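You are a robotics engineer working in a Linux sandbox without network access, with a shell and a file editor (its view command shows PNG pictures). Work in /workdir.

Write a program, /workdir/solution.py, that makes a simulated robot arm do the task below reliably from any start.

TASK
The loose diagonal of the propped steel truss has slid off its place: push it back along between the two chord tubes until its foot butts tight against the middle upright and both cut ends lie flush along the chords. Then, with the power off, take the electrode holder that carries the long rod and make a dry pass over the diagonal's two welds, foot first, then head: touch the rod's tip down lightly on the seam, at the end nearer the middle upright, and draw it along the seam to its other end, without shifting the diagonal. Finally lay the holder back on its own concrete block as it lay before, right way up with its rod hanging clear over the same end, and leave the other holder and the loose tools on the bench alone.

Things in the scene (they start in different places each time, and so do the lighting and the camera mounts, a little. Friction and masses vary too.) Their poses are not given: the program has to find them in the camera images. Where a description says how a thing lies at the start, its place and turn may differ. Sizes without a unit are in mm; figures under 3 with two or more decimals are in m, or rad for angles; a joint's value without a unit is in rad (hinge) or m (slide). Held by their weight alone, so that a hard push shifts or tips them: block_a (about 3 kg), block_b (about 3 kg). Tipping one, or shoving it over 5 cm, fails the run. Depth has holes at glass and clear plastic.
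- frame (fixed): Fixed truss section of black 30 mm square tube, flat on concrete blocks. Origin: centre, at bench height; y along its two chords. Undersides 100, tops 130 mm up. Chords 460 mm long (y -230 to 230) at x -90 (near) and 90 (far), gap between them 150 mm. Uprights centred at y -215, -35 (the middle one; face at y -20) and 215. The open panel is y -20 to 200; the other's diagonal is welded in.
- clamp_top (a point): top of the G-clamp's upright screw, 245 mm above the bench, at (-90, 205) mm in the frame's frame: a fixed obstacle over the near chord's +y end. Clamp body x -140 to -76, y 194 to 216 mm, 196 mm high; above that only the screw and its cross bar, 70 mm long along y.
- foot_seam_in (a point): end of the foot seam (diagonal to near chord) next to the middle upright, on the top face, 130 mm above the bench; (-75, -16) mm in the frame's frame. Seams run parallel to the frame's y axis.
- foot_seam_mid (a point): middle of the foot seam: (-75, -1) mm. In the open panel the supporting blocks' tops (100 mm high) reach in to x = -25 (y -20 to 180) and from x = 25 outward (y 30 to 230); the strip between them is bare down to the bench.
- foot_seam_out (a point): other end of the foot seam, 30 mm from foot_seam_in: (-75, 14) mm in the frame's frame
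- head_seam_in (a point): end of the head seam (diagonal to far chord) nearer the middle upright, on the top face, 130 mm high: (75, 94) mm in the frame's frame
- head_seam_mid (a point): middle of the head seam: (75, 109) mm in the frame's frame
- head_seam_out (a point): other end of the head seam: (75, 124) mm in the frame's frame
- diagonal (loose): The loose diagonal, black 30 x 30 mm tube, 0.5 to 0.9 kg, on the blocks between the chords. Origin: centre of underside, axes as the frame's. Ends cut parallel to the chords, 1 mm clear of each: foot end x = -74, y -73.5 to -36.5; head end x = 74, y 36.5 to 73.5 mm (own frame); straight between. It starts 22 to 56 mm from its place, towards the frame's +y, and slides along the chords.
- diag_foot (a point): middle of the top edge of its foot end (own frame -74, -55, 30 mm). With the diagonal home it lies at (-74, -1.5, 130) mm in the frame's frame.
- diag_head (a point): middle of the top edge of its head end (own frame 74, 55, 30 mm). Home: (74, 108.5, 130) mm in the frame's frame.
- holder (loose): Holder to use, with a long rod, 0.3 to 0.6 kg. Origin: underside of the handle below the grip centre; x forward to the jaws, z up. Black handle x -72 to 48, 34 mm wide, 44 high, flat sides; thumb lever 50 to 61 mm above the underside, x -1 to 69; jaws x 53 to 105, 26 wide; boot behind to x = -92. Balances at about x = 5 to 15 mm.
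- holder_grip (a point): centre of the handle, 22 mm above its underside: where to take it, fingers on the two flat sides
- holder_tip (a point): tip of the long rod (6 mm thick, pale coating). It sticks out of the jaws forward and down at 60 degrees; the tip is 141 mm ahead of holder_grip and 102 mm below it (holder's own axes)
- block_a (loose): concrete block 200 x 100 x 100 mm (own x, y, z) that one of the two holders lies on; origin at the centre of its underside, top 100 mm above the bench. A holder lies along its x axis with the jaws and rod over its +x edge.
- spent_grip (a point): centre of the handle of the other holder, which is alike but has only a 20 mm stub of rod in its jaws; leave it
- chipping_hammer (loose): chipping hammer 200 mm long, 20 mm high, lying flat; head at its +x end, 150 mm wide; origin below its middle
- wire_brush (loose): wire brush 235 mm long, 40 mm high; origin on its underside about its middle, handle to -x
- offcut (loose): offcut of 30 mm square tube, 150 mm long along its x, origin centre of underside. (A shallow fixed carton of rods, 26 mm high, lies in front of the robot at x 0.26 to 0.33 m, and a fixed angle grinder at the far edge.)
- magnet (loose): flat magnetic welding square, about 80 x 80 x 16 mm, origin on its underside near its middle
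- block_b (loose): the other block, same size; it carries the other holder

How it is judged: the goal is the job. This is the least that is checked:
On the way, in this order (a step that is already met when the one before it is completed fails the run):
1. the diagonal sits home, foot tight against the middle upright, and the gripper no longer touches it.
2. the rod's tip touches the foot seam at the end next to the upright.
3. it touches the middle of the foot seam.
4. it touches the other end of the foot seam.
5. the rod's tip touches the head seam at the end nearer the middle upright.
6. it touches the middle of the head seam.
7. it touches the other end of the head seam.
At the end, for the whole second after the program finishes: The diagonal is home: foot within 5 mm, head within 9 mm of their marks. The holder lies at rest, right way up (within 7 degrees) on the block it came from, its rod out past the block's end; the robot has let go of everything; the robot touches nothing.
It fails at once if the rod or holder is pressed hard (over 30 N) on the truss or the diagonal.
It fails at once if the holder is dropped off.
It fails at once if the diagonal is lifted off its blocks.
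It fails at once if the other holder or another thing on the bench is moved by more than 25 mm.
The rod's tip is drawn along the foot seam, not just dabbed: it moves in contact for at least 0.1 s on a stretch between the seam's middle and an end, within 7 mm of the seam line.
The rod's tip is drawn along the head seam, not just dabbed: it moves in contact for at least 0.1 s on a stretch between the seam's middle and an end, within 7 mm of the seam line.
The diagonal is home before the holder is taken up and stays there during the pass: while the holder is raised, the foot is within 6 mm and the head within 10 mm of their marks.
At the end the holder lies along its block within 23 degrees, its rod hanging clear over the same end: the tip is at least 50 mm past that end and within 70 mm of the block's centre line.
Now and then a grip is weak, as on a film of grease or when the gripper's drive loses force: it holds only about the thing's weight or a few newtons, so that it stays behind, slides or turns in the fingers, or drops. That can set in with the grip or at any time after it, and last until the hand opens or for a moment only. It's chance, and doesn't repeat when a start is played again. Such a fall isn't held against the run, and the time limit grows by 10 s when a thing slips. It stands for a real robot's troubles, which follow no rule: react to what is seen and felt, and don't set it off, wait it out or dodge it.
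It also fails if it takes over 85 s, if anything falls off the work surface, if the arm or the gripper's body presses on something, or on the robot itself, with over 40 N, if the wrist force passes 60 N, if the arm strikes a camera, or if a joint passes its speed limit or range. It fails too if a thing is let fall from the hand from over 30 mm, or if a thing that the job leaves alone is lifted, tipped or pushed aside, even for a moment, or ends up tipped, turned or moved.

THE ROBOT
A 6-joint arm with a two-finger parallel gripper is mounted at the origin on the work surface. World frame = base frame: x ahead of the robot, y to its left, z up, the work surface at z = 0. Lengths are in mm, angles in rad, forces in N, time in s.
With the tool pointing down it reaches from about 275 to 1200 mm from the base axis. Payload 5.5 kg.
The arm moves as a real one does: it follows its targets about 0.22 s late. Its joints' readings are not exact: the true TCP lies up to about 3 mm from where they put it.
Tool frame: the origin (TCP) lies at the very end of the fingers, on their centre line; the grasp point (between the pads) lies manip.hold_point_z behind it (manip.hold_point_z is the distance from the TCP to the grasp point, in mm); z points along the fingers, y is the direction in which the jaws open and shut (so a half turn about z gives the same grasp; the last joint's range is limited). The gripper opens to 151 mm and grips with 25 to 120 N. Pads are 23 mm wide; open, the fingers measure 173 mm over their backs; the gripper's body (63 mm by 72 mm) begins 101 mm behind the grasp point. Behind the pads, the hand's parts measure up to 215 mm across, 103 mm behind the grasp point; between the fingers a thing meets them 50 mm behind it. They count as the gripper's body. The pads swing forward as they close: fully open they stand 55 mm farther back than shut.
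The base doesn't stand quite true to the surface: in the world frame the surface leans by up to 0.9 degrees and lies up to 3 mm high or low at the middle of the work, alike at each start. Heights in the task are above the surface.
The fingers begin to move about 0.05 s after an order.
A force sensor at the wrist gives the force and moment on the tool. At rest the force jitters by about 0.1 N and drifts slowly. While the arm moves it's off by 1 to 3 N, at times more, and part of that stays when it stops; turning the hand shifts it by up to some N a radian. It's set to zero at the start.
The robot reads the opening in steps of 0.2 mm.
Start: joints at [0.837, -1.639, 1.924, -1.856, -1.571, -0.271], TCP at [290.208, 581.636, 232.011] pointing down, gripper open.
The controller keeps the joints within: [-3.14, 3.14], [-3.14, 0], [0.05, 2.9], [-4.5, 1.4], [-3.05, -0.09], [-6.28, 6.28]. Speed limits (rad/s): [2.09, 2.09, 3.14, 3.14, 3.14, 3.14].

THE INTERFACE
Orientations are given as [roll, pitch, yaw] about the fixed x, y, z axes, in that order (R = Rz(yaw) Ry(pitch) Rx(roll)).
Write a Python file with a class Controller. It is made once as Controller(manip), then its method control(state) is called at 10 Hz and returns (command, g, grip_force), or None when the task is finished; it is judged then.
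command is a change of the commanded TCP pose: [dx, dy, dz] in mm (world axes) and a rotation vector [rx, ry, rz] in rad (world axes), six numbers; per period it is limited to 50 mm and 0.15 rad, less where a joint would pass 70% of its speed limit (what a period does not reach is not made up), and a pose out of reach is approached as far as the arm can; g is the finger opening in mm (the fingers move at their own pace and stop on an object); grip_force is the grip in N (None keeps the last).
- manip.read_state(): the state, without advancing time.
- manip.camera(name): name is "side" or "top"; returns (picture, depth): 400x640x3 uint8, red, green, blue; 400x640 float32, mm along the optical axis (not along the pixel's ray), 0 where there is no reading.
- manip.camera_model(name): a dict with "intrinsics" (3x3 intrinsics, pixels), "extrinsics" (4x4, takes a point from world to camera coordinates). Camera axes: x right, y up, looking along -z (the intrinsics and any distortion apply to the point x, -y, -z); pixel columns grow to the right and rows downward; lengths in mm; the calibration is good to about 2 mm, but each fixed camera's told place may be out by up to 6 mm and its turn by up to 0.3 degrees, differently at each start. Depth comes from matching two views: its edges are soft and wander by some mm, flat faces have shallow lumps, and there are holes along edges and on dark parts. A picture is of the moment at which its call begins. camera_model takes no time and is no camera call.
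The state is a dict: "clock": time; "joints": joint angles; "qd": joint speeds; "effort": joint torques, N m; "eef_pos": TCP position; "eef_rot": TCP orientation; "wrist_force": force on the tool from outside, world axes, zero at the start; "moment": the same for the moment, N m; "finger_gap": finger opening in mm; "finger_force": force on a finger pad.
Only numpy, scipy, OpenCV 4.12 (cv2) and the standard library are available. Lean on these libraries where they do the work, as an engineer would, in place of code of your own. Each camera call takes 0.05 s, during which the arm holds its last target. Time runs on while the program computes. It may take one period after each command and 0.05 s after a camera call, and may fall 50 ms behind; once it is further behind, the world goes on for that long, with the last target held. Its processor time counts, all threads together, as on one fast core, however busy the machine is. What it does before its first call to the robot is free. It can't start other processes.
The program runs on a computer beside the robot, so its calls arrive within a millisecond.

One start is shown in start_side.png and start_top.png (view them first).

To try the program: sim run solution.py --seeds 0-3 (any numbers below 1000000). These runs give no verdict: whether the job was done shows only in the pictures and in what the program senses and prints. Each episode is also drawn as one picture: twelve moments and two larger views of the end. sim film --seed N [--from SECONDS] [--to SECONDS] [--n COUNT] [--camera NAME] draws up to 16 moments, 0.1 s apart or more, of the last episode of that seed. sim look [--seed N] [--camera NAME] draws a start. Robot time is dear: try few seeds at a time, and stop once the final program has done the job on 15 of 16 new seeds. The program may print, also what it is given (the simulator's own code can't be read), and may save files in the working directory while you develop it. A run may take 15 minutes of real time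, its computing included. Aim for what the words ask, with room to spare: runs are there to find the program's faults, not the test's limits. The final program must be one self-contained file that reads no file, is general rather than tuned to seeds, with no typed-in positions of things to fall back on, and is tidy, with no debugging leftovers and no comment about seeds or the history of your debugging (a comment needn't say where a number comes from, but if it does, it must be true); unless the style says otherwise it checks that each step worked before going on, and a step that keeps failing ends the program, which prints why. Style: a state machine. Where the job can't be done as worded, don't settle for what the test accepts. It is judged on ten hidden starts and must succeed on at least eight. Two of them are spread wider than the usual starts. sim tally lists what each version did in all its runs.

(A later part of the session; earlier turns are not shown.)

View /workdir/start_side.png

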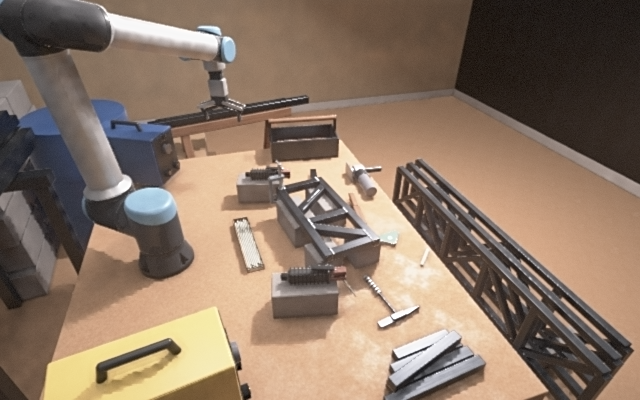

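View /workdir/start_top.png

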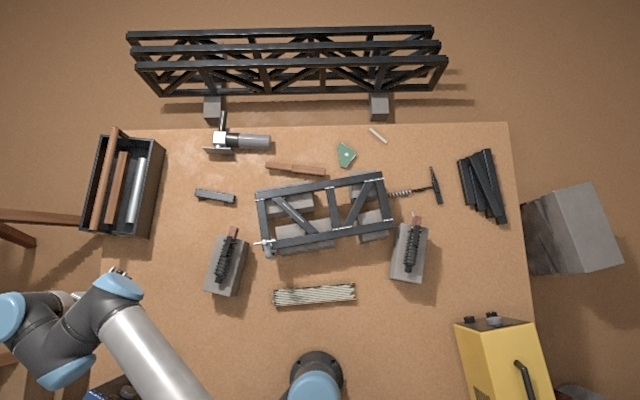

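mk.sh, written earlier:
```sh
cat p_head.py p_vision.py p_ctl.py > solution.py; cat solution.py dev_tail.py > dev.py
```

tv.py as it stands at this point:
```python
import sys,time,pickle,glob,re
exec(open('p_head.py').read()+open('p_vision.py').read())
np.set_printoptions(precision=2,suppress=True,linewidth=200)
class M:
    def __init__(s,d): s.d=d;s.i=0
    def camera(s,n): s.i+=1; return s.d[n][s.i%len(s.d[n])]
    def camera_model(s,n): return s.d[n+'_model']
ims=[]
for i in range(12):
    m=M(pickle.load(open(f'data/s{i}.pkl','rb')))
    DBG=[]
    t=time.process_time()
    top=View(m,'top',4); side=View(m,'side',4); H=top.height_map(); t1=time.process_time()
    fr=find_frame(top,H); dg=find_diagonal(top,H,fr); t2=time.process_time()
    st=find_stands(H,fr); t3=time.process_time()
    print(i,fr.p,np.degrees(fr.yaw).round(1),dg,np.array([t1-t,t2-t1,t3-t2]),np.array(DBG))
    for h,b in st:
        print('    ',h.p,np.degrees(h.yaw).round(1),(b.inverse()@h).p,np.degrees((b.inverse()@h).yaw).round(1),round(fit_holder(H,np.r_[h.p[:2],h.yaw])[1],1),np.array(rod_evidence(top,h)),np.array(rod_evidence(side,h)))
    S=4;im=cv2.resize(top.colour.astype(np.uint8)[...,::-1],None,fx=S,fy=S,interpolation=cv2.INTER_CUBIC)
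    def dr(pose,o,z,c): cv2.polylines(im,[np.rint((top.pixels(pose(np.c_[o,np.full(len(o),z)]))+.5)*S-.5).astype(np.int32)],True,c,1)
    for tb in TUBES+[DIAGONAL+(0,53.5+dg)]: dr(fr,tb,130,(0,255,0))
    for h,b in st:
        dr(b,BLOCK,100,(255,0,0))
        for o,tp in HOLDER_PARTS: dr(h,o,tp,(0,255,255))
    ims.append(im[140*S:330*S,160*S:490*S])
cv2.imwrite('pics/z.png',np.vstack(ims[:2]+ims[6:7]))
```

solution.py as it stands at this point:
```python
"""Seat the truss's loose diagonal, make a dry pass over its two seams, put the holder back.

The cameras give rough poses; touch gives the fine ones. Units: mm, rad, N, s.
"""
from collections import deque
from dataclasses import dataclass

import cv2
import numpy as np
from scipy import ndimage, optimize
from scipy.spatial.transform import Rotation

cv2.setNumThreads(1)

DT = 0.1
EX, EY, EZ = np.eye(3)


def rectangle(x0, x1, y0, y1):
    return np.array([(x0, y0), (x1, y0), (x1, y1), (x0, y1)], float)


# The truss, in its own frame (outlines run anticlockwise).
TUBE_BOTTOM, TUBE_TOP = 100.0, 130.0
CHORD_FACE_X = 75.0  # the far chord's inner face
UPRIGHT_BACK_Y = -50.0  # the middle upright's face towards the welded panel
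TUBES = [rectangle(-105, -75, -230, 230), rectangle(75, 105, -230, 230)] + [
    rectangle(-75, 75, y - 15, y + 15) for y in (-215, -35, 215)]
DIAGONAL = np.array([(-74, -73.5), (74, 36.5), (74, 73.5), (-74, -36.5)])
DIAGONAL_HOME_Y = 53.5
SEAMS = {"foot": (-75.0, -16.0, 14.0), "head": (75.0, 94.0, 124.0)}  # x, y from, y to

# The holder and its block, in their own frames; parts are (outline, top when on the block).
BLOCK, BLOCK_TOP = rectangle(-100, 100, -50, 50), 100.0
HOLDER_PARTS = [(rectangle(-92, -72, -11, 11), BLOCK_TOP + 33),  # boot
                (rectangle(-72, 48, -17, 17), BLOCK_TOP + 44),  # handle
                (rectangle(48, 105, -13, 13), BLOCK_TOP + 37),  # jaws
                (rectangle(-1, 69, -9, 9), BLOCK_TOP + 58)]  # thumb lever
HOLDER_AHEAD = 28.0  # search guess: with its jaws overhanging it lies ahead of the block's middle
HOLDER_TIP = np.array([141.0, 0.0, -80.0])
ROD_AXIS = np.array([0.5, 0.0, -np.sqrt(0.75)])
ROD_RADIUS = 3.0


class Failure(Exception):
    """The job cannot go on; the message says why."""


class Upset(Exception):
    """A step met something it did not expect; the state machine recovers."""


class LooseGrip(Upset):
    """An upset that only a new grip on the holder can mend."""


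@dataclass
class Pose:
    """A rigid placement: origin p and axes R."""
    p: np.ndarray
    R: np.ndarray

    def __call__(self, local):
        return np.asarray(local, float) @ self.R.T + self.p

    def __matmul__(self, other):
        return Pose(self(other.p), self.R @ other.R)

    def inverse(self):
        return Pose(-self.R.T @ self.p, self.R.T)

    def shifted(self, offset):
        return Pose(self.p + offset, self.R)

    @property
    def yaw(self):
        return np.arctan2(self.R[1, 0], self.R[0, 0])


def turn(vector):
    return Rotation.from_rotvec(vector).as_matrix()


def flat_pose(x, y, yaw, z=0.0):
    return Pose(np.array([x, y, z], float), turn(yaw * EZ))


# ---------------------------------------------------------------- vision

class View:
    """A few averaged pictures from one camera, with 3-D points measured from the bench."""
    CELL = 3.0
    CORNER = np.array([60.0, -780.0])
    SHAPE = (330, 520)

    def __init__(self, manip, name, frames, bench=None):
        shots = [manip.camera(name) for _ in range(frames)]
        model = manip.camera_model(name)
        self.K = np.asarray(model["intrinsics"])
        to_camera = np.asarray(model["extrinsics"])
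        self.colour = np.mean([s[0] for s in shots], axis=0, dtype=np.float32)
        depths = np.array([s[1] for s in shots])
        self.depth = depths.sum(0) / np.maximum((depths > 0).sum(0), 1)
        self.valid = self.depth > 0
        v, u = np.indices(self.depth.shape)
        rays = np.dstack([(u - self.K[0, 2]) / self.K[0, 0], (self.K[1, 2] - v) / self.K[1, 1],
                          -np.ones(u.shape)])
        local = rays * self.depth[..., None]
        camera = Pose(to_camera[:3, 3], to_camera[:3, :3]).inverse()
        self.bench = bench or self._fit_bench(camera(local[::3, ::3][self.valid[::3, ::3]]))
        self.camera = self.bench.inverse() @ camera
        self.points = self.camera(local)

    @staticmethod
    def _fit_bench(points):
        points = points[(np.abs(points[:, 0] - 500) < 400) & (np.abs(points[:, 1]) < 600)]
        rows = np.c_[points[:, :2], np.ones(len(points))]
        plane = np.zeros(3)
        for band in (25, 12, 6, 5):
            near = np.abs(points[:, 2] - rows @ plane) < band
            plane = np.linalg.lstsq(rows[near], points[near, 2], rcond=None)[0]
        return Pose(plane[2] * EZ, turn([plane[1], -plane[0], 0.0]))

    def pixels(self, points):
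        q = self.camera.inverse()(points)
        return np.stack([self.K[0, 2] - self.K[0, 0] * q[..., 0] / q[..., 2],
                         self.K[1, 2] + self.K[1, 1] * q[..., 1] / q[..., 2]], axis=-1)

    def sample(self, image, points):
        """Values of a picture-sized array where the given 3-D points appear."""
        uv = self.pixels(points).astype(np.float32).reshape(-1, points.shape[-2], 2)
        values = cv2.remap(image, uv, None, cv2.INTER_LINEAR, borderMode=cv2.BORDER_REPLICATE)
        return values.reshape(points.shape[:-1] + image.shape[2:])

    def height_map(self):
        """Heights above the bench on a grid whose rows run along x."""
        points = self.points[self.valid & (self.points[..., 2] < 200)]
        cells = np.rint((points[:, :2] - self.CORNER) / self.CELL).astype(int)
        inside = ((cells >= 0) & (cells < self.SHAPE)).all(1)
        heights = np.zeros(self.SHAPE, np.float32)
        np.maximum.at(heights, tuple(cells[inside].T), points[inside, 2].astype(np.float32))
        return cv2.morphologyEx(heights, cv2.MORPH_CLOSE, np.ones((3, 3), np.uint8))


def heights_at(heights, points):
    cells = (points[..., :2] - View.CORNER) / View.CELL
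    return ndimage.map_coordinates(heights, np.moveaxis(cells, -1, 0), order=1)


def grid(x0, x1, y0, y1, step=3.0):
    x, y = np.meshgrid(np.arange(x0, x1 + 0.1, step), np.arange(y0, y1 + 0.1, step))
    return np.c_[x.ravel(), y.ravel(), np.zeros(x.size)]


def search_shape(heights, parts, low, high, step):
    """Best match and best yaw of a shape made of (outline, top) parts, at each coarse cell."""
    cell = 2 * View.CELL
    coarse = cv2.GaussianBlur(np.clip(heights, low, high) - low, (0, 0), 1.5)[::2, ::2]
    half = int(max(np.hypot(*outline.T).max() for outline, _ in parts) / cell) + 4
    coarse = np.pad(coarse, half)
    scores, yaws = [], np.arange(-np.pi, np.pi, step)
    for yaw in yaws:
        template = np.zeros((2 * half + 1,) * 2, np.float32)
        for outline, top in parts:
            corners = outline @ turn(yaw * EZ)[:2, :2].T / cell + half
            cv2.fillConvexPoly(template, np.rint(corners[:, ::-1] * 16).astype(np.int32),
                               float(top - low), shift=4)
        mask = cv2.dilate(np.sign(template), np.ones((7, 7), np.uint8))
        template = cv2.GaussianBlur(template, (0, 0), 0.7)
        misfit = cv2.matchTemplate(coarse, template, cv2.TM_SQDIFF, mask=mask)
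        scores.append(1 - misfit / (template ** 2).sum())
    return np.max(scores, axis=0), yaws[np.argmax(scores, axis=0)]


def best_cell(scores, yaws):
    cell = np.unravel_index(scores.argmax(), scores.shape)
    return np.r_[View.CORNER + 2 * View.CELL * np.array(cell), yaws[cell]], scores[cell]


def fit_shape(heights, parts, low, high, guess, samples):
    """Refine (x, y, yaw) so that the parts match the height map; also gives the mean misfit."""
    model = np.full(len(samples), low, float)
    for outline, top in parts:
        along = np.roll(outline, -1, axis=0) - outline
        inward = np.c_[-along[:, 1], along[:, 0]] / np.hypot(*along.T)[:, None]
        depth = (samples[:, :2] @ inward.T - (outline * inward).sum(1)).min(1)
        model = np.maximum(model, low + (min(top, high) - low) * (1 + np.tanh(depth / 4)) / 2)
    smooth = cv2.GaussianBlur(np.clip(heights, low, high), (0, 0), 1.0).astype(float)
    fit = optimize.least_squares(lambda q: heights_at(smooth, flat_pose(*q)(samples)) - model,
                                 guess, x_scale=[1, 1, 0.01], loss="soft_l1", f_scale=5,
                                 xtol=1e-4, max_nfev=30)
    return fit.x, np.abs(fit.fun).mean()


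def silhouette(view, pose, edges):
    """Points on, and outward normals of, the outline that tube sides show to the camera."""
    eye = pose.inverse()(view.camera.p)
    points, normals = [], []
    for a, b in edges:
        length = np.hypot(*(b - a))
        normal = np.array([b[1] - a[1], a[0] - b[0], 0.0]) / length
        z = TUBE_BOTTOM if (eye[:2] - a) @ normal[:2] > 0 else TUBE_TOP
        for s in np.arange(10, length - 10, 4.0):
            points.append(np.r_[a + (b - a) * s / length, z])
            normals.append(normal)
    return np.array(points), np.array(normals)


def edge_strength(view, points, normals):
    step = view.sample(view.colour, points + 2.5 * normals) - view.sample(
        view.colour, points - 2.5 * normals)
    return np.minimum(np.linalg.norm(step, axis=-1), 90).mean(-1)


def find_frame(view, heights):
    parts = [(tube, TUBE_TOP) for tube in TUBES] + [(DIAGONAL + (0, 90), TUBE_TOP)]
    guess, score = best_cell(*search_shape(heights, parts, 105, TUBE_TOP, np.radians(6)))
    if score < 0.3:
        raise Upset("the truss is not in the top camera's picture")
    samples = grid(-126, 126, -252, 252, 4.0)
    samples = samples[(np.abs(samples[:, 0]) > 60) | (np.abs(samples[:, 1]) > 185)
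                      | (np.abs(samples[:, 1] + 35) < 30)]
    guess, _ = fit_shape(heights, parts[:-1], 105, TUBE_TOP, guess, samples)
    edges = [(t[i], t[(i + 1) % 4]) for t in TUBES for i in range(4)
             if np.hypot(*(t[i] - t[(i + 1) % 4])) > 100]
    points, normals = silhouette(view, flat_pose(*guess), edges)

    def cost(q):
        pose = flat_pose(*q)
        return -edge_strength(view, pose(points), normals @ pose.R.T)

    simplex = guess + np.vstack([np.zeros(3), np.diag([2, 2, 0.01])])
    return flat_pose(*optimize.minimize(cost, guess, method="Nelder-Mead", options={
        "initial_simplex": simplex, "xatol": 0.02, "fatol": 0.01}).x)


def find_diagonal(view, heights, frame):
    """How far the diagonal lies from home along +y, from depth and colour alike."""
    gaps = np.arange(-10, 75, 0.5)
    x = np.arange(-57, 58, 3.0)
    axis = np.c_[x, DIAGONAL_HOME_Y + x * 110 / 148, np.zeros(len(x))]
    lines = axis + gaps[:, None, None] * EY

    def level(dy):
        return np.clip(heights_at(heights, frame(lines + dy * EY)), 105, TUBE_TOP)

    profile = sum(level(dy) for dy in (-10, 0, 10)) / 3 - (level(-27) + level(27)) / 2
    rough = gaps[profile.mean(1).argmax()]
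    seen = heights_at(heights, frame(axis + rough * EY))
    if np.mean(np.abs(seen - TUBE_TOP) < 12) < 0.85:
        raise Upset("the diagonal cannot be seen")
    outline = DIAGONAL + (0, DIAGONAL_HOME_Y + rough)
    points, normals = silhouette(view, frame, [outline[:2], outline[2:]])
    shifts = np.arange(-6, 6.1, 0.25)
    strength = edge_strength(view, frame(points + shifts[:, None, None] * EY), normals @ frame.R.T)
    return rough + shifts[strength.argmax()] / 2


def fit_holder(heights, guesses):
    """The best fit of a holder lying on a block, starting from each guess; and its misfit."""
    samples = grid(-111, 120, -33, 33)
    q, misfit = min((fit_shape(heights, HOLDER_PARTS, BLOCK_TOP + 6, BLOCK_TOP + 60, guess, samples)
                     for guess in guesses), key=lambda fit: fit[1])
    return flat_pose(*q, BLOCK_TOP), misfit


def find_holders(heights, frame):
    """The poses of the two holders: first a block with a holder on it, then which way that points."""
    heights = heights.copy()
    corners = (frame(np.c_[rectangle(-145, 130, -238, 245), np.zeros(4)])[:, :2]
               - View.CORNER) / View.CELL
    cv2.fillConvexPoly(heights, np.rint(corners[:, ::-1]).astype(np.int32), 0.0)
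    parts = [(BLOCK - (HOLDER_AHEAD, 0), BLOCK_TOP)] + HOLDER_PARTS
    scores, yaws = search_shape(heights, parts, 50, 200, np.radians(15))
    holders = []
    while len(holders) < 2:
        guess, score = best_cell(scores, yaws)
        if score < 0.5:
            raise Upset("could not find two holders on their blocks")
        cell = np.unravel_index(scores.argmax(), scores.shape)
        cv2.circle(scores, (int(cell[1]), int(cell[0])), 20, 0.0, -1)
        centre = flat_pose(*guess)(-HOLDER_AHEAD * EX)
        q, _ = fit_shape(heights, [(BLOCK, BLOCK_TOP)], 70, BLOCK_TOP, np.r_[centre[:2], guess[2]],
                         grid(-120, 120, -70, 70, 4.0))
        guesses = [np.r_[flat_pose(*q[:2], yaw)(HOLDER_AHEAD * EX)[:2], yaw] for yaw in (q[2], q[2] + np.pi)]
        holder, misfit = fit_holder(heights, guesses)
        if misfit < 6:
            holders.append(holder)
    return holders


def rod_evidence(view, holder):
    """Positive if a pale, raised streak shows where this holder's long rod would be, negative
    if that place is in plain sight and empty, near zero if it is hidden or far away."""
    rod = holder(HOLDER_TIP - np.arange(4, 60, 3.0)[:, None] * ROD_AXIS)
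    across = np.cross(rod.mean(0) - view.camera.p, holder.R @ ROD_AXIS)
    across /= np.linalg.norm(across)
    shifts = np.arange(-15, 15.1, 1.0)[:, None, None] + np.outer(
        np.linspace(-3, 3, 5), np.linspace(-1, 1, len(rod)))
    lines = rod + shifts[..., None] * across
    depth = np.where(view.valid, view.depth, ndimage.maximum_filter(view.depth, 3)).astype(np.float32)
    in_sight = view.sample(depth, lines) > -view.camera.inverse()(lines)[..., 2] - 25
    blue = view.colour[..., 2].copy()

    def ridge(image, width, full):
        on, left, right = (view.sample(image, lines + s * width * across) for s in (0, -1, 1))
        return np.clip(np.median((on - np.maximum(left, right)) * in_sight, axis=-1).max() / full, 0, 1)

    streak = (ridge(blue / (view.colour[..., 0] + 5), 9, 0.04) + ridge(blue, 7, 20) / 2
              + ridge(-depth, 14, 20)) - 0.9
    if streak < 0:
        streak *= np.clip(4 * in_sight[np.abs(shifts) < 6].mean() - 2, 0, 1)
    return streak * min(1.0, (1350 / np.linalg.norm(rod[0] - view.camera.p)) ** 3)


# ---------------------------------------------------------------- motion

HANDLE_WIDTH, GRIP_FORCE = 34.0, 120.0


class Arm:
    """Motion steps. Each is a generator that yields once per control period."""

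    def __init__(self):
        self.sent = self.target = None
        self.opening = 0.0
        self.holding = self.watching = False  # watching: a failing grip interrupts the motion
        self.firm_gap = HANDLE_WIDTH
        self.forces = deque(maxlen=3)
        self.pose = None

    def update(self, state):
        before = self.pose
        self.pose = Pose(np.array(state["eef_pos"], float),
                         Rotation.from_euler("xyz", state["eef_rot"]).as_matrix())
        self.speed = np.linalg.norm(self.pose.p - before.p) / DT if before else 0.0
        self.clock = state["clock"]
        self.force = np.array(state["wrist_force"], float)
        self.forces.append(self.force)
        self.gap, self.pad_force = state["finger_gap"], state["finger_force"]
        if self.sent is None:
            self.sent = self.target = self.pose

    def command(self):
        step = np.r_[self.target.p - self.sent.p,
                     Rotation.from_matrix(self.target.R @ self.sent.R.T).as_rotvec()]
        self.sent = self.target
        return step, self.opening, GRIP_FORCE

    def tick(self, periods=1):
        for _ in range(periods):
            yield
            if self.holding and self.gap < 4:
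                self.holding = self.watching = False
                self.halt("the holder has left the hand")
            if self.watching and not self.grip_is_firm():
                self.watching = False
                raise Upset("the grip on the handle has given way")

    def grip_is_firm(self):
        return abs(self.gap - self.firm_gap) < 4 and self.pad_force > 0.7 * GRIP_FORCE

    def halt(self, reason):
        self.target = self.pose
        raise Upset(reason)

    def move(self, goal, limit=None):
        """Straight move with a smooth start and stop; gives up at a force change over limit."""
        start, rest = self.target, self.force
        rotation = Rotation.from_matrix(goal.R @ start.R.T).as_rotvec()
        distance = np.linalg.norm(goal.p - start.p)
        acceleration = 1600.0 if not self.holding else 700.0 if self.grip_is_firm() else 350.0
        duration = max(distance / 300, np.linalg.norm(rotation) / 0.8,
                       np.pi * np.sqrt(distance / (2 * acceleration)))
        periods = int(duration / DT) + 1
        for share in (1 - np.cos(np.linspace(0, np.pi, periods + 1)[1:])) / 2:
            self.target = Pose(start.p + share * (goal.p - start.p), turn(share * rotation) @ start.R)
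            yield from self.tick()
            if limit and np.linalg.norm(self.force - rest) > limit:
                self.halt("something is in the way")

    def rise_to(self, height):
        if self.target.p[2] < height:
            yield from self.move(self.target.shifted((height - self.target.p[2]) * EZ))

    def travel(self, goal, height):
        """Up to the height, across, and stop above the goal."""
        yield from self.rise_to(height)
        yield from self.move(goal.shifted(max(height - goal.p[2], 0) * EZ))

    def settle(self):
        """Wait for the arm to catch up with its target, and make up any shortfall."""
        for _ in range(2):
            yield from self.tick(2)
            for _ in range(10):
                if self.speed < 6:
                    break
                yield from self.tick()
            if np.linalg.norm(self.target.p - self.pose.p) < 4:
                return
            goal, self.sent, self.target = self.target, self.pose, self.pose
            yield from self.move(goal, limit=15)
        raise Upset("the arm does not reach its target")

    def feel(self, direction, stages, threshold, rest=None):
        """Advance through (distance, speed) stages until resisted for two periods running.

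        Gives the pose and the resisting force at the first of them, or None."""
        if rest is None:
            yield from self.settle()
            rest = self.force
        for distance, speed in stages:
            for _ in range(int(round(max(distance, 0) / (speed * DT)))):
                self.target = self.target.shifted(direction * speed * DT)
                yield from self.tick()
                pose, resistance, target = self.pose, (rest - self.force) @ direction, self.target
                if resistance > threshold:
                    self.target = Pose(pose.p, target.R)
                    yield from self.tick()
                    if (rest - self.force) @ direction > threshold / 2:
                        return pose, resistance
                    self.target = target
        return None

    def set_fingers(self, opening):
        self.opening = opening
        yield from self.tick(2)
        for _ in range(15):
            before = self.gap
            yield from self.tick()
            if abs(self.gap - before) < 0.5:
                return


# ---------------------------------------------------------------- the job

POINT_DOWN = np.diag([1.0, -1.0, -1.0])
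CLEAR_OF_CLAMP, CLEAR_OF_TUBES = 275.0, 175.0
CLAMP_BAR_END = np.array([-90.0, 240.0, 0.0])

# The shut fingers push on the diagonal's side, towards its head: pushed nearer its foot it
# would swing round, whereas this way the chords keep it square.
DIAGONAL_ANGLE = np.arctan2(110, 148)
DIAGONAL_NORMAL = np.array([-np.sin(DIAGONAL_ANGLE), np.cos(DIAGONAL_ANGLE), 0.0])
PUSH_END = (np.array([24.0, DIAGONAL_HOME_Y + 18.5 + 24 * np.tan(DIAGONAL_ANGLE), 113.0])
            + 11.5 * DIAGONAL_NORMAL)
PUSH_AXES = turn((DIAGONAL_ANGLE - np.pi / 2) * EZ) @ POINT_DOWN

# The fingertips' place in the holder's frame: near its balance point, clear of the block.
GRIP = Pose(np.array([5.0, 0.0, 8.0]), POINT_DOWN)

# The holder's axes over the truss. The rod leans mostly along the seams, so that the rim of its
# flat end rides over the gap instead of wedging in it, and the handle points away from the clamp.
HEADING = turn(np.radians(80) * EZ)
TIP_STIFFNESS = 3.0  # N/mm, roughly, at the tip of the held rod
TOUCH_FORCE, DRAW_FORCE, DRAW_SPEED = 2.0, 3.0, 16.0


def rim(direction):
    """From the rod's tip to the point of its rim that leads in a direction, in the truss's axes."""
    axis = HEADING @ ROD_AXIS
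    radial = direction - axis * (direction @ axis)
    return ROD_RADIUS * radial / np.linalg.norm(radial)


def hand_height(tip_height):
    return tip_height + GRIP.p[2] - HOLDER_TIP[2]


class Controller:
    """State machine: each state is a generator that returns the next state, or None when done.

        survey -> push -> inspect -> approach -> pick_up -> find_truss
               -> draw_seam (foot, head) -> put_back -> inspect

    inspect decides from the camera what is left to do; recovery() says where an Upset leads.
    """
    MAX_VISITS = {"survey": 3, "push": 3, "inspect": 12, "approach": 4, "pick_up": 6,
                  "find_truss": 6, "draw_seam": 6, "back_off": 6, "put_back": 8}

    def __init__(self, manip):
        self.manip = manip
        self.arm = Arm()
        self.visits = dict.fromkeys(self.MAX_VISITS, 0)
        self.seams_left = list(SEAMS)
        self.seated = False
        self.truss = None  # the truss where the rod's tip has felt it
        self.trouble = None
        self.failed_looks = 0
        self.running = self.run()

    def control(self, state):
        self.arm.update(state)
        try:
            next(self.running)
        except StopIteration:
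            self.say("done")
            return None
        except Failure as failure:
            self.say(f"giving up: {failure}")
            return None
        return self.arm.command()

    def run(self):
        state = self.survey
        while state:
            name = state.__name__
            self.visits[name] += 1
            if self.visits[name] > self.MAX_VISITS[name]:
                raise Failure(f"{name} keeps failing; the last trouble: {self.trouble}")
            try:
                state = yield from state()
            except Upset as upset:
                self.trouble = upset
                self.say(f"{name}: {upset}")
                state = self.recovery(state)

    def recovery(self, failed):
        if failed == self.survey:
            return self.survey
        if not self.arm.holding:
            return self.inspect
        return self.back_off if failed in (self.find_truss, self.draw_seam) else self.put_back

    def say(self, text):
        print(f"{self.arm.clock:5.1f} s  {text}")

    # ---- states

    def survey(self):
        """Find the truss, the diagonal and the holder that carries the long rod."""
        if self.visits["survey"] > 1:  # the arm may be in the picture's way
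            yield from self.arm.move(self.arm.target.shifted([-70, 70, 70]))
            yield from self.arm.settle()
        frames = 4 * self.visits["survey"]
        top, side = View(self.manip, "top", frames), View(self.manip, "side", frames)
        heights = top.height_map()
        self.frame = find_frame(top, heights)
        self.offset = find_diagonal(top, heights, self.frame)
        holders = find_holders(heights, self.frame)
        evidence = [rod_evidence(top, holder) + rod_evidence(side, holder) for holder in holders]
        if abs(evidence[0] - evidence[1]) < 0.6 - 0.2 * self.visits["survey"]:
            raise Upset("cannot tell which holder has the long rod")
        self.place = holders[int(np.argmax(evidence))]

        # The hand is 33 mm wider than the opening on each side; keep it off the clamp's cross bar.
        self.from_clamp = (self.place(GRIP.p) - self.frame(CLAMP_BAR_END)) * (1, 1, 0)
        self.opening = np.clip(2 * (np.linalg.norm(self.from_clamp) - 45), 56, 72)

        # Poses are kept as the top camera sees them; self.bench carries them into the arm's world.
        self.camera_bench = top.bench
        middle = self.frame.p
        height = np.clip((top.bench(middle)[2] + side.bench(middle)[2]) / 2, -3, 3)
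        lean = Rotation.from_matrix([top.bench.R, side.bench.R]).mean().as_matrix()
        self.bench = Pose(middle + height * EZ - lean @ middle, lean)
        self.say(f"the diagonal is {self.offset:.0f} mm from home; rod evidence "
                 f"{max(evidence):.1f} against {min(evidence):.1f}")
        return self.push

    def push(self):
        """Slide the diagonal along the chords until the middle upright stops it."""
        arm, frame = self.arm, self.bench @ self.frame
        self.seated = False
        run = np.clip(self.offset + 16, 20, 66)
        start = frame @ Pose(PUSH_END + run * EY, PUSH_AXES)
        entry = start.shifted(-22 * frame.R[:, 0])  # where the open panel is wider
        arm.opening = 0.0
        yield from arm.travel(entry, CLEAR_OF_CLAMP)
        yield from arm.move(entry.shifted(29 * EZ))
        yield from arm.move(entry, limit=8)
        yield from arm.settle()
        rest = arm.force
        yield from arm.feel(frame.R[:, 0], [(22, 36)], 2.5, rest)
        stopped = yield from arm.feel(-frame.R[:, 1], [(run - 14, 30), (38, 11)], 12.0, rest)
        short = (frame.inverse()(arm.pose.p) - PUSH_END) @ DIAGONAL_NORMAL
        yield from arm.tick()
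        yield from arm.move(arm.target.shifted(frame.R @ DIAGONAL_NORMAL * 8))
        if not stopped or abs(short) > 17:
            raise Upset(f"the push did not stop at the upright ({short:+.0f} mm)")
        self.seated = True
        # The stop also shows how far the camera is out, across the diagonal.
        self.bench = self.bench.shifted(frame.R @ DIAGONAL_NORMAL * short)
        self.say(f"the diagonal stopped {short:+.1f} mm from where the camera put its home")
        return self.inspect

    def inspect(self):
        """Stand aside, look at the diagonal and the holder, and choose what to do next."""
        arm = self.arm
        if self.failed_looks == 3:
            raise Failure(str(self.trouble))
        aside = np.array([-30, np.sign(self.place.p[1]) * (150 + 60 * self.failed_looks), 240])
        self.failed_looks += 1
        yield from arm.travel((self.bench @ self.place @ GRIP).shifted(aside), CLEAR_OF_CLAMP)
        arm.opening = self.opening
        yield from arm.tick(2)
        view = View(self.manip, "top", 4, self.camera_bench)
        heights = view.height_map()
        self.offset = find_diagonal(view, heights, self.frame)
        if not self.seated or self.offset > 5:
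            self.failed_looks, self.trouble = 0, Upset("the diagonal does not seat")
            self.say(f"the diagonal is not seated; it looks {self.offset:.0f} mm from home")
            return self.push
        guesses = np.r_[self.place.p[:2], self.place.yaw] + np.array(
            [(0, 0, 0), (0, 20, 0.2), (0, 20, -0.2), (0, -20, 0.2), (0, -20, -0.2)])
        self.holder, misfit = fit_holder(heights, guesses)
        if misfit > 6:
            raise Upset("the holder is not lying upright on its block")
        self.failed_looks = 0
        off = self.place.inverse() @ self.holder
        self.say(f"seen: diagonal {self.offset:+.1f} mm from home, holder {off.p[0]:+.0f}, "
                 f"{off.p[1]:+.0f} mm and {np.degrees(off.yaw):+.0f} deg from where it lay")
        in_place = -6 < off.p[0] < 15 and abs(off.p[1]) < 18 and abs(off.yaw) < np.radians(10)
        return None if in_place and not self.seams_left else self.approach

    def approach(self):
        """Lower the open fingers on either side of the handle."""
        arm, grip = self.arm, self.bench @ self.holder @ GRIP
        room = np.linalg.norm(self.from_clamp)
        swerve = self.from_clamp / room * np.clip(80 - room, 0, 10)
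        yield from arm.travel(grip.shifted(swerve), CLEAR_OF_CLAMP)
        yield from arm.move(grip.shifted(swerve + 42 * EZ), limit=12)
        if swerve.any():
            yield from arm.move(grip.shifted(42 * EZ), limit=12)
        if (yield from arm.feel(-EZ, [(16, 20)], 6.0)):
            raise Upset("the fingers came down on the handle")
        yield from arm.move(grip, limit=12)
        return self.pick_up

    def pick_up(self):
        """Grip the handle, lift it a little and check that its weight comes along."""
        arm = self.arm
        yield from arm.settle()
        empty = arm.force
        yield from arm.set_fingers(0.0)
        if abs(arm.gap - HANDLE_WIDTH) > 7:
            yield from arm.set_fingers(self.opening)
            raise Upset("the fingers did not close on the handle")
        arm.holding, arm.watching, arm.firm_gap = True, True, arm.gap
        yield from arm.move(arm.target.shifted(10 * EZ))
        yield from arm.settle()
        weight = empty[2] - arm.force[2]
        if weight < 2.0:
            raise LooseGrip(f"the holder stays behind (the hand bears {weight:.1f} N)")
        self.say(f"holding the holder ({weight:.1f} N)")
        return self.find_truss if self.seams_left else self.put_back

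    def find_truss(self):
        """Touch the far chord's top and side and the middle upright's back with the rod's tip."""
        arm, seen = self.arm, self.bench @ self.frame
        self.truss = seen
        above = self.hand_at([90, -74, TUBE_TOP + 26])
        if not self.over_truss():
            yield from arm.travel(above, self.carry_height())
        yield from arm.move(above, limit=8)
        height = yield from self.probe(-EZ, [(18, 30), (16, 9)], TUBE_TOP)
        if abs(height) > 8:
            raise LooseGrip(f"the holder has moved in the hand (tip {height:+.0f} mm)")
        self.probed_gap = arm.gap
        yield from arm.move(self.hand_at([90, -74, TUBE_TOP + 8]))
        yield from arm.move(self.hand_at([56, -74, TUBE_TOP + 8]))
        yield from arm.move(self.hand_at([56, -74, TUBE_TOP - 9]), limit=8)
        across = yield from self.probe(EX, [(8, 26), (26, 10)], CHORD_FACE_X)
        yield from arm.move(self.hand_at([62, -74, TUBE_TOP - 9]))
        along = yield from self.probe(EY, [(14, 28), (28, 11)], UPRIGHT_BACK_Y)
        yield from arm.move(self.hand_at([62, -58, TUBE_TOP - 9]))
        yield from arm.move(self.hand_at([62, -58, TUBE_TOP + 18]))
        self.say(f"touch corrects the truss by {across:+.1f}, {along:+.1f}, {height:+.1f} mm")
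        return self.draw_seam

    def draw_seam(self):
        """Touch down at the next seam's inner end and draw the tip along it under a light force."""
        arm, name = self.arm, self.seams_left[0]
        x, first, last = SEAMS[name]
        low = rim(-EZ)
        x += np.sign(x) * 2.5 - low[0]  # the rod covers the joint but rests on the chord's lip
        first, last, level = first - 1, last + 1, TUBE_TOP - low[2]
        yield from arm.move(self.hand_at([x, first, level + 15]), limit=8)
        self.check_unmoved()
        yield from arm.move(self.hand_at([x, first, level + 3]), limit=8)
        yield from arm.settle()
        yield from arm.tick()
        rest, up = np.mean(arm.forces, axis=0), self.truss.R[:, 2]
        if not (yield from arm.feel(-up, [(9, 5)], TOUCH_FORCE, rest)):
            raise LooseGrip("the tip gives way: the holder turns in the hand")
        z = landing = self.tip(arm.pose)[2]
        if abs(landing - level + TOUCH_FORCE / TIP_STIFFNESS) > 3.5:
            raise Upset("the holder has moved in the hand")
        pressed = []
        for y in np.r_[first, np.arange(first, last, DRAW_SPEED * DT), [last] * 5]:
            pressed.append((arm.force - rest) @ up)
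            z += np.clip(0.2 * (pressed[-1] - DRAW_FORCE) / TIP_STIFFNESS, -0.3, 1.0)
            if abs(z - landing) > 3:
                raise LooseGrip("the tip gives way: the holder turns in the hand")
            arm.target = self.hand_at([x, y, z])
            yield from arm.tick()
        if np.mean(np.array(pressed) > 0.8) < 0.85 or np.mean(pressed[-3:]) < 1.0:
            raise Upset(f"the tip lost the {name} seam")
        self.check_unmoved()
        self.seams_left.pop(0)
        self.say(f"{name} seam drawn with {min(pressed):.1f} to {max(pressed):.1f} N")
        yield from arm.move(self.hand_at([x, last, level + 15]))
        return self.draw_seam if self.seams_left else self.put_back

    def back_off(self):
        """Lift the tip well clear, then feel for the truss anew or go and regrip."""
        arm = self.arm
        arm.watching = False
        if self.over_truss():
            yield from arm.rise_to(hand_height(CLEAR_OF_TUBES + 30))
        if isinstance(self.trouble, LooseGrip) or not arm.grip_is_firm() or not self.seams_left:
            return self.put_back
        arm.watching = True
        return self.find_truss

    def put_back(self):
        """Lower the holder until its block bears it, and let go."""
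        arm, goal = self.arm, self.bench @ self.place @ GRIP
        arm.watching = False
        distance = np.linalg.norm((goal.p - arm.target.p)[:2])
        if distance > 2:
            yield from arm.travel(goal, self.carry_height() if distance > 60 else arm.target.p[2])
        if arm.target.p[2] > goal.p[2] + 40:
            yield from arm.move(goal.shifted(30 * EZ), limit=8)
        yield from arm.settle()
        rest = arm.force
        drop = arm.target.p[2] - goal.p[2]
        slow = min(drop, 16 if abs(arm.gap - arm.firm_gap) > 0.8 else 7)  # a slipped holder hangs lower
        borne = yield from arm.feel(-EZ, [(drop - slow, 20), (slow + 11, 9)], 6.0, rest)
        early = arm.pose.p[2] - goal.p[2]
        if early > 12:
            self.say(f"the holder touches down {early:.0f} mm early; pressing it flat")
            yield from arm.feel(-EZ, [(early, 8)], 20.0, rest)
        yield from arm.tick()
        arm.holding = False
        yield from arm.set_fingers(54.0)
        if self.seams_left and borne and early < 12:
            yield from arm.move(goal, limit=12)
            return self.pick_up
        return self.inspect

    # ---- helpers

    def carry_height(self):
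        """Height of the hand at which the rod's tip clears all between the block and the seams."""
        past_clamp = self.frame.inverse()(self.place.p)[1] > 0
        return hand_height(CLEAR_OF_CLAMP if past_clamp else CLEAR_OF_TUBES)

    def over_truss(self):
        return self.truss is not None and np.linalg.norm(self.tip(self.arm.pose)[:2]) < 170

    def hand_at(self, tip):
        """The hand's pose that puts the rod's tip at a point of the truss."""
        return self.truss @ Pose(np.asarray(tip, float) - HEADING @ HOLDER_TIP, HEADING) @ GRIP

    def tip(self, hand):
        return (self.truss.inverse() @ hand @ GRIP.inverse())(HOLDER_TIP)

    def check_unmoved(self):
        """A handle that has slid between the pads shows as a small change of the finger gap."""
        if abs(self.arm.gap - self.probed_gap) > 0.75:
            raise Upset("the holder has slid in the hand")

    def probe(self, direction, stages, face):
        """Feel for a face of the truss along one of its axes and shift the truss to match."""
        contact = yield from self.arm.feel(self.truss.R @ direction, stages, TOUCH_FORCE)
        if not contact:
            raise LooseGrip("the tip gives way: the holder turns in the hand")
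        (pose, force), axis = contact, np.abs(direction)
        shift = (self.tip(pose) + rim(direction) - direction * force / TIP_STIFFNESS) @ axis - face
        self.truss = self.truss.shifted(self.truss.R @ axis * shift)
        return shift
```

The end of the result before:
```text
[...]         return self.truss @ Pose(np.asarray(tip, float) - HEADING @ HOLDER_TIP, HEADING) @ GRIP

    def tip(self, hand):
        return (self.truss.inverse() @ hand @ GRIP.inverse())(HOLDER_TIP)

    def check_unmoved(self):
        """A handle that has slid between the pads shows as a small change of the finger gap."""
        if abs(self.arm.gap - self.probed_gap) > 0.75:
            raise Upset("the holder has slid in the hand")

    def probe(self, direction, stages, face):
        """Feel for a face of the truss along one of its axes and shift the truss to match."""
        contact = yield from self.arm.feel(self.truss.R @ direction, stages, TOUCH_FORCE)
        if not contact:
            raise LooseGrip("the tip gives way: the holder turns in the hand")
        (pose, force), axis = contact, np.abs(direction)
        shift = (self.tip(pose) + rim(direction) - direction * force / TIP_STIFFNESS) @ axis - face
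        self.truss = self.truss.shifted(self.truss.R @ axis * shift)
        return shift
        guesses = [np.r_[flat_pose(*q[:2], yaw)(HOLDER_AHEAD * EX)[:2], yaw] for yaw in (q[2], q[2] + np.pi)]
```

```bash
cd /workdir; python3 - <<'E'
def rep(s,a,b):
    assert a in s,a
    return s.replace(a,b)
s=open('p_ctl.py').read()
s=rep(s,'''        arm, seen = self.arm, self.bench @ self.frame
        self.truss = seen
''','''        arm = self.arm
        self.truss = self.bench @ self.frame
''')
s=rep(s,'< 0.6 - 0.2 * self.visits["survey"]:','< 0.3:')
s=rep(s,'''        self.truss = None  # the truss where the rod's tip has felt it
''','''        self.camera_bench = self.bench = None  # the bench as seen, and in the arm's world
        self.frame = self.offset = None  # the truss as seen, and the diagonal's way from home
        self.place = self.holder = None  # the holder as it lay at first, and as last seen
        self.from_clamp = self.opening = None
        self.truss = self.probed_gap = None  # the truss as felt, and the finger gap then
''')
s=rep(s,"        self.pose = None\n","        self.pose = self.force = None\n        self.clock = self.speed = self.gap = self.pad_force = 0.0\n")
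s=rep(s,'''        slow = min(drop, 16 if abs(arm.gap - arm.firm_gap) > 0.8 else 7)  # a slipped holder hangs lower
''','''        has_slid = abs(arm.gap - arm.firm_gap) > 0.75
        slow = min(drop, 16 if has_slid else 7)
''')
s=rep(s,'''self.opening = np.clip(2 * (np.linalg.norm(self.from_clamp) - 45), 56, 72)''','''self.opening = float(np.clip(2 * (np.linalg.norm(self.from_clamp) - 45), 56, 72))''')
open('p_ctl.py','w').write(s)
s=open('p_vision.py').read()
s=rep(s,"[:2], yaw] for yaw in (q[2], q[2] + np.pi)]","[:2], yaw]\n                   for yaw in (q[2], q[2] + np.pi)]")
s=rep(s,'''        """Heights above the bench on a grid whose rows run along x."""''','''        """Heights above the bench on an (x, y) grid, leaving out the arm overhead."""''')
s=rep(s,'''def find_frame(view, heights):
''','''def find_frame(view, heights):
    """The truss's pose: searched for in the height map, then sharpened on colour edges."""
''')
s=rep(s,'''def edge_strength(view, points, normals):
''','''def edge_strength(view, points, normals):
    """Mean step in colour across an outline."""
''')
open('p_vision.py','w').write(s)
E
sh mk.sh; sed -n '/^class Arm/,/^class Controller/p' solution.py
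cat > look_tail.py <<'E'
_B=Controller
class Controller(_B):
    def push(self):
        print('POSE frame',self.frame.p[:2].round(),round(np.degrees(self.frame.yaw)),'holder',self.place.p[:2].round(),round(np.degrees(self.place.yaw)),'clamp %.0f'%np.linalg.norm(self.from_clamp))
        return None
        yield
E
cat solution.py look_tail.py > look.py; sim run look.py --seeds 100-135 | grep -v 'peaks\|printed\|done\|drawn' | paste -sd' ' | sed 's/seed /\nseed /g; s/  */ /g; s/ran ([^)]*)//g'
```

```text
class Arm:
    """Motion steps. Each is a generator that yields once per control period."""

    def __init__(self):
        self.sent = self.target = None
        self.opening = 0.0
        self.holding = self.watching = False  # watching: a failing grip interrupts the motion
        self.firm_gap = HANDLE_WIDTH
        self.forces = deque(maxlen=3)
        self.pose = self.force = None
        self.clock = self.speed = self.gap = self.pad_force = 0.0

    def update(self, state):
        before = self.pose
        self.pose = Pose(np.array(state["eef_pos"], float),
                         Rotation.from_euler("xyz", state["eef_rot"]).as_matrix())
        self.speed = np.linalg.norm(self.pose.p - before.p) / DT if before else 0.0
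        self.clock = state["clock"]
        self.force = np.array(state["wrist_force"], float)
        self.forces.append(self.force)
        self.gap, self.pad_force = state["finger_gap"], state["finger_force"]
        if self.sent is None:
            self.sent = self.target = self.pose

    def command(self):
        step = np.r_[self.target.p - self.sent.p,
                     Rotation.from_matrix(self.target.R @ self.sent.R.T).as_rotvec()]
        self.sent = self.target
        return step, self.opening, GRIP_FORCE

    def tick(self, periods=1):
        for _ in range(periods):
            yield
            if self.holding and self.gap < 4:
                self.holding = self.watching = False
                self.halt("the holder has left the hand")
            if self.watching and not self.grip_is_firm():
                self.watching = False
                raise Upset("the grip on the handle has given way")

    def grip_is_firm(self):
        return abs(self.gap - self.firm_gap) < 4 and self.pad_force > 0.7 * GRIP_FORCE

    def halt(self, reason):
        self.target = self.pose
        raise Upset(reason)

    def move(self, goal, limit=None):
        """Straight move with a smooth start and stop; gives up at a force change over limit."""
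        start, rest = self.target, self.force
        rotation = Rotation.from_matrix(goal.R @ start.R.T).as_rotvec()
        distance = np.linalg.norm(goal.p - start.p)
        acceleration = 1600.0 if not self.holding else 700.0 if self.grip_is_firm() else 350.0
        duration = max(distance / 300, np.linalg.norm(rotation) / 0.8,
                       np.pi * np.sqrt(distance / (2 * acceleration)))
        periods = int(duration / DT) + 1
        for share in (1 - np.cos(np.linspace(0, np.pi, periods + 1)[1:])) / 2:
            self.target = Pose(start.p + share * (goal.p - start.p), turn(share * rotation) @ start.R)
            yield from self.tick()
            if limit and np.linalg.norm(self.force - rest) > limit:
                self.halt("something is in the way")

    def rise_to(self, height):
        if self.target.p[2] < height:
            yield from self.move(self.target.shifted((height - self.target.p[2]) * EZ))

    def travel(self, goal, height):
        """Up to the height, across, and stop above the goal."""
        yield from self.rise_to(height)
        yield from self.move(goal.shifted(max(height - goal.p[2], 0) * EZ))

    def settle(self):
        """Wait for the arm to catch up with its target, and make up any shortfall."""
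        for _ in range(2):
            yield from self.tick(2)
            for _ in range(10):
                if self.speed < 6:
                    break
                yield from self.tick()
            if np.linalg.norm(self.target.p - self.pose.p) < 4:
                return
            goal, self.sent, self.target = self.target, self.pose, self.pose
            yield from self.move(goal, limit=15)
        raise Upset("the arm does not reach its target")

    def feel(self, direction, stages, threshold, rest=None):
        """Advance through (distance, speed) stages until resisted for two periods running.

        Gives the pose and the resisting force at the first of them, or None."""
        if rest is None:
            yield from self.settle()
            rest = self.force
        for distance, speed in stages:
            for _ in range(int(round(max(distance, 0) / (speed * DT)))):
                self.target = self.target.shifted(direction * speed * DT)
                yield from self.tick()
                pose, resistance, target = self.pose, (rest - self.force) @ direction, self.target
                if resistance > threshold:
                    self.target = Pose(pose.p, target.R)
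                    yield from self.tick()
                    if (rest - self.force) @ direction > threshold / 2:
                        return pose, resistance
                    self.target = target
        return None

    def set_fingers(self, opening):
        self.opening = opening
        yield from self.tick(2)
        for _ in range(15):
            before = self.gap
            yield from self.tick()
            if abs(self.gap - before) < 0.5:
                return


# ---------------------------------------------------------------- the job

POINT_DOWN = np.diag([1.0, -1.0, -1.0])
CLEAR_OF_CLAMP, CLEAR_OF_TUBES = 275.0, 175.0
CLAMP_BAR_END = np.array([-90.0, 240.0, 0.0])

# The shut fingers push on the diagonal's side, towards its head: pushed nearer its foot it
# would swing round, whereas this way the chords keep it square.
DIAGONAL_ANGLE = np.arctan2(110, 148)
DIAGONAL_NORMAL = np.array([-np.sin(DIAGONAL_ANGLE), np.cos(DIAGONAL_ANGLE), 0.0])
PUSH_END = (np.array([24.0, DIAGONAL_HOME_Y + 18.5 + 24 * np.tan(DIAGONAL_ANGLE), 113.0])
            + 11.5 * DIAGONAL_NORMAL)
PUSH_AXES = turn((DIAGONAL_ANGLE - np.pi / 2) * EZ) @ POINT_DOWN

# The fingertips' place in the holder's frame: near its balance point, clear of the block.
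GRIP = Pose(np.array([5.0, 0.0, 8.0]), POINT_DOWN)

# The holder's axes over the truss. The rod leans mostly along the seams, so that the rim of its
# flat end rides over the gap instead of wedging in it, and the handle points away from the clamp.
HEADING = turn(np.radians(80) * EZ)
TIP_STIFFNESS = 3.0  # N/mm, roughly, at the tip of the held rod
TOUCH_FORCE, DRAW_FORCE, DRAW_SPEED = 2.0, 3.0, 16.0


def rim(direction):
    """From the rod's tip to the point of its rim that leads in a direction, in the truss's axes."""
    axis = HEADING @ ROD_AXIS
    radial = direction - axis * (direction @ axis)
    return ROD_RADIUS * radial / np.linalg.norm(radial)


def hand_height(tip_height):
    return tip_height + GRIP.p[2] - HOLDER_TIP[2]


class Controller:

seed 100:  0.0 s the diagonal is 41 mm from home; rod evidence 2.2 against -1.0 POSE frame [589. 16.] -11 holder [ 379. -367.] -2 clamp 657 
seed 101:  0.0 s the diagonal is 54 mm from home; rod evidence 2.1 against -0.9 POSE frame [591. 17.] 3 holder [ 451. -314.] 7 clamp 567 
seed 102:  0.0 s the diagonal is 36 mm from home; rod evidence 1.3 against -1.5 POSE frame [515. 41.] -5 holder [445. 369.] -1 clamp 81 
seed 103:  0.0 s the diagonal is 28 mm from home; rod evidence 1.0 against -1.3 POSE frame [545. 115.] 9 holder [400. 440.] 4 clamp 104 
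seed 104:  0.0 s the diagonal is 45 mm from home; rod evidence 2.7 against -0.7 POSE frame [557. -79.] -9 holder [ 406. -384.] 1 clamp 565 
seed 105:  0.0 s the diagonal is 27 mm from home; rod evidence 1.4 against -1.2 POSE frame [615. 49.] 0 holder [472. 364.] 11 clamp 89 
seed 106:  0.0 s the diagonal is 28 mm from home; rod evidence 2.0 against -0.7 POSE frame [612. -86.] -1 holder [ 443. -375.] -20 clamp 539 
seed 107:  0.0 s the diagonal is 25 mm from home; rod evidence 1.9 against -0.9 POSE frame [502. -14.] 6 holder [ 326. -392.] -11 clamp 610 
seed 108:  0.0 s the diagonal is 24 mm from home; rod evidence 1.5 against -1.5 POSE frame [614. 35.] -4 holder [340. 367.] -4 clamp 213 
seed 109:  0.0 s the diagonal is 29 mm from home; rod evidence 2.2 against -0.9 POSE frame [566. -54.] -4 holder [ 444. -405.] 2 clamp 599 
seed 110:  0.0 s the diagonal is 47 mm from home; rod evidence 2.9 against -1.0 POSE frame [614. -85.] 0 holder [ 378. -335.] -4 clamp 509 
seed 111:  0.0 s the diagonal is 28 mm from home; rod evidence 2.3 against -0.5 POSE frame [627. -52.] 4 holder [ 381. -364.] 11 clamp 561 
seed 112:  0.0 s the diagonal is 38 mm from home; rod evidence 1.3 against -1.0 POSE frame [595. -6.] -12 holder [460. 321.] 7 clamp 119 
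seed 113:  0.0 s the diagonal is 53 mm from home; rod evidence 1.3 against -0.9 POSE frame [ 543. -126.] 3 holder [363. 321.] 9 clamp 225 
seed 114:  0.0 s the diagonal is 43 mm from home; rod evidence 1.4 against -1.4 POSE frame [533. 24.] 5 holder [357. 346.] -17 clamp 108 
seed 115:  0.0 s the diagonal is 27 mm from home; rod evidence 2.7 against -0.2 POSE frame [615. 70.] 8 holder [ 443. -383.] -13 clamp 681 
seed 116:  0.0 s the diagonal is 43 mm from home; rod evidence 0.3 against -1.0 POSE frame [608. -66.] 11 holder [452. 350.] -8 clamp 199 
seed 117:  0.0 s the diagonal is 28 mm from home; rod evidence 2.9 against -1.1 POSE frame [603. -68.] -4 holder [ 416. -435.] -2 clamp 621 
seed 118:  0.0 s the diagonal is 23 mm from home; rod evidence 1.1 against -1.5 POSE frame [538. 13.] -7 holder [383. 432.] 16 clamp 193 
seed 119:  0.0 s the diagonal is 23 mm from home; rod evidence 2.2 against -0.7 POSE frame [571. -64.] -9 holder [ 437. -450.] 15 clamp 640 
seed 120:  0.0 s the diagonal is 40 mm from home; rod evidence 2.3 against -0.9 POSE frame [557. -81.] 4 holder [ 411. -426.] -4 clamp 580 
seed 121:  0.0 s the diagonal is 48 mm from home; rod evidence 2.5 against -1.2 POSE frame [510. -80.] 2 holder [ 424. -387.] 7 clamp 544 
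seed 122:  0.0 s the diagonal is 36 mm from home; rod evidence 1.2 against -0.9 POSE frame [561. 13.] -7 holder [400. 415.] 7 clamp 181 
seed 123:  0.0 s the diagonal is 47 mm from home; rod evidence 1.3 against -1.4 POSE frame [566. -24.] -8 holder [500. 330.] -11 clamp 103 
seed 124:  0.0 s the diagonal is 52 mm from home; rod evidence 0.6 against -1.1 POSE frame [582. -16.] 6 holder [356. 286.] -6 clamp 129 
seed 125:  0.0 s the diagonal is 48 mm from home; rod evidence 3.1 against -0.8 POSE frame [561. 93.] -8 holder [ 350. -256.] 4 clamp 617 
seed 126:  0.0 s the diagonal is 27 mm from home; rod evidence 2.8 against -0.7 POSE frame [513. 46.] 13 holder [ 427. -398.] -15 clamp 662 
seed 127:  0.0 s the diagonal is 41 mm from home; rod evidence 2.7 against -0.7 POSE frame [556. 23.] 9 holder [ 365. -403.] -16 clamp 652 
seed 128:  0.0 s the diagonal is 41 mm from home; rod evidence 1.3 against -1.2 POSE frame [598. 51.] -2 holder [404. 411.] 1 clamp 159 
seed 129:  0.0 s the diagonal is 47 mm from home; rod evidence 1.0 against -1.3 POSE frame [575. -65.] 11 holder [388. 329.] 14 clamp 183 
seed 130:  0.0 s the diagonal is 37 mm from home; rod evidence 2.3 against -0.7 POSE frame [568. 87.] -2 holder [ 455. -254.] 3 clamp 585 
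seed 131:  0.0 s the diagonal is 55 mm from home; rod evidence 3.0 against -0.7 POSE frame [532. -10.] -9 holder [ 391. -346.] 3 clamp 593 
seed 132:  0.0 s the diagonal is 44 mm from home; rod evidence 0.7 against -0.5 POSE frame [597. 54.] 9 holder [394. 338.] 20 clamp 95 
seed 133:  0.0 s the diagonal is 26 mm from home; rod evidence 0.6 against -1.3 POSE frame [575. -63.] 2 holder [420. 411.] 9 clamp 243 
seed 134:  0.0 s the diagonal is 47 mm from home; rod evidence 1.5 against -1.0 POSE frame [566. -19.] 7 holder [402. 354.] -7 clamp 151 
seed 135:  0.0 s the diagonal is 26 mm from home; rod evidence 1.0 against -1.5 POSE frame [495. 52.] 12 holder [404. 405.] -12 clamp 147 36 run
```

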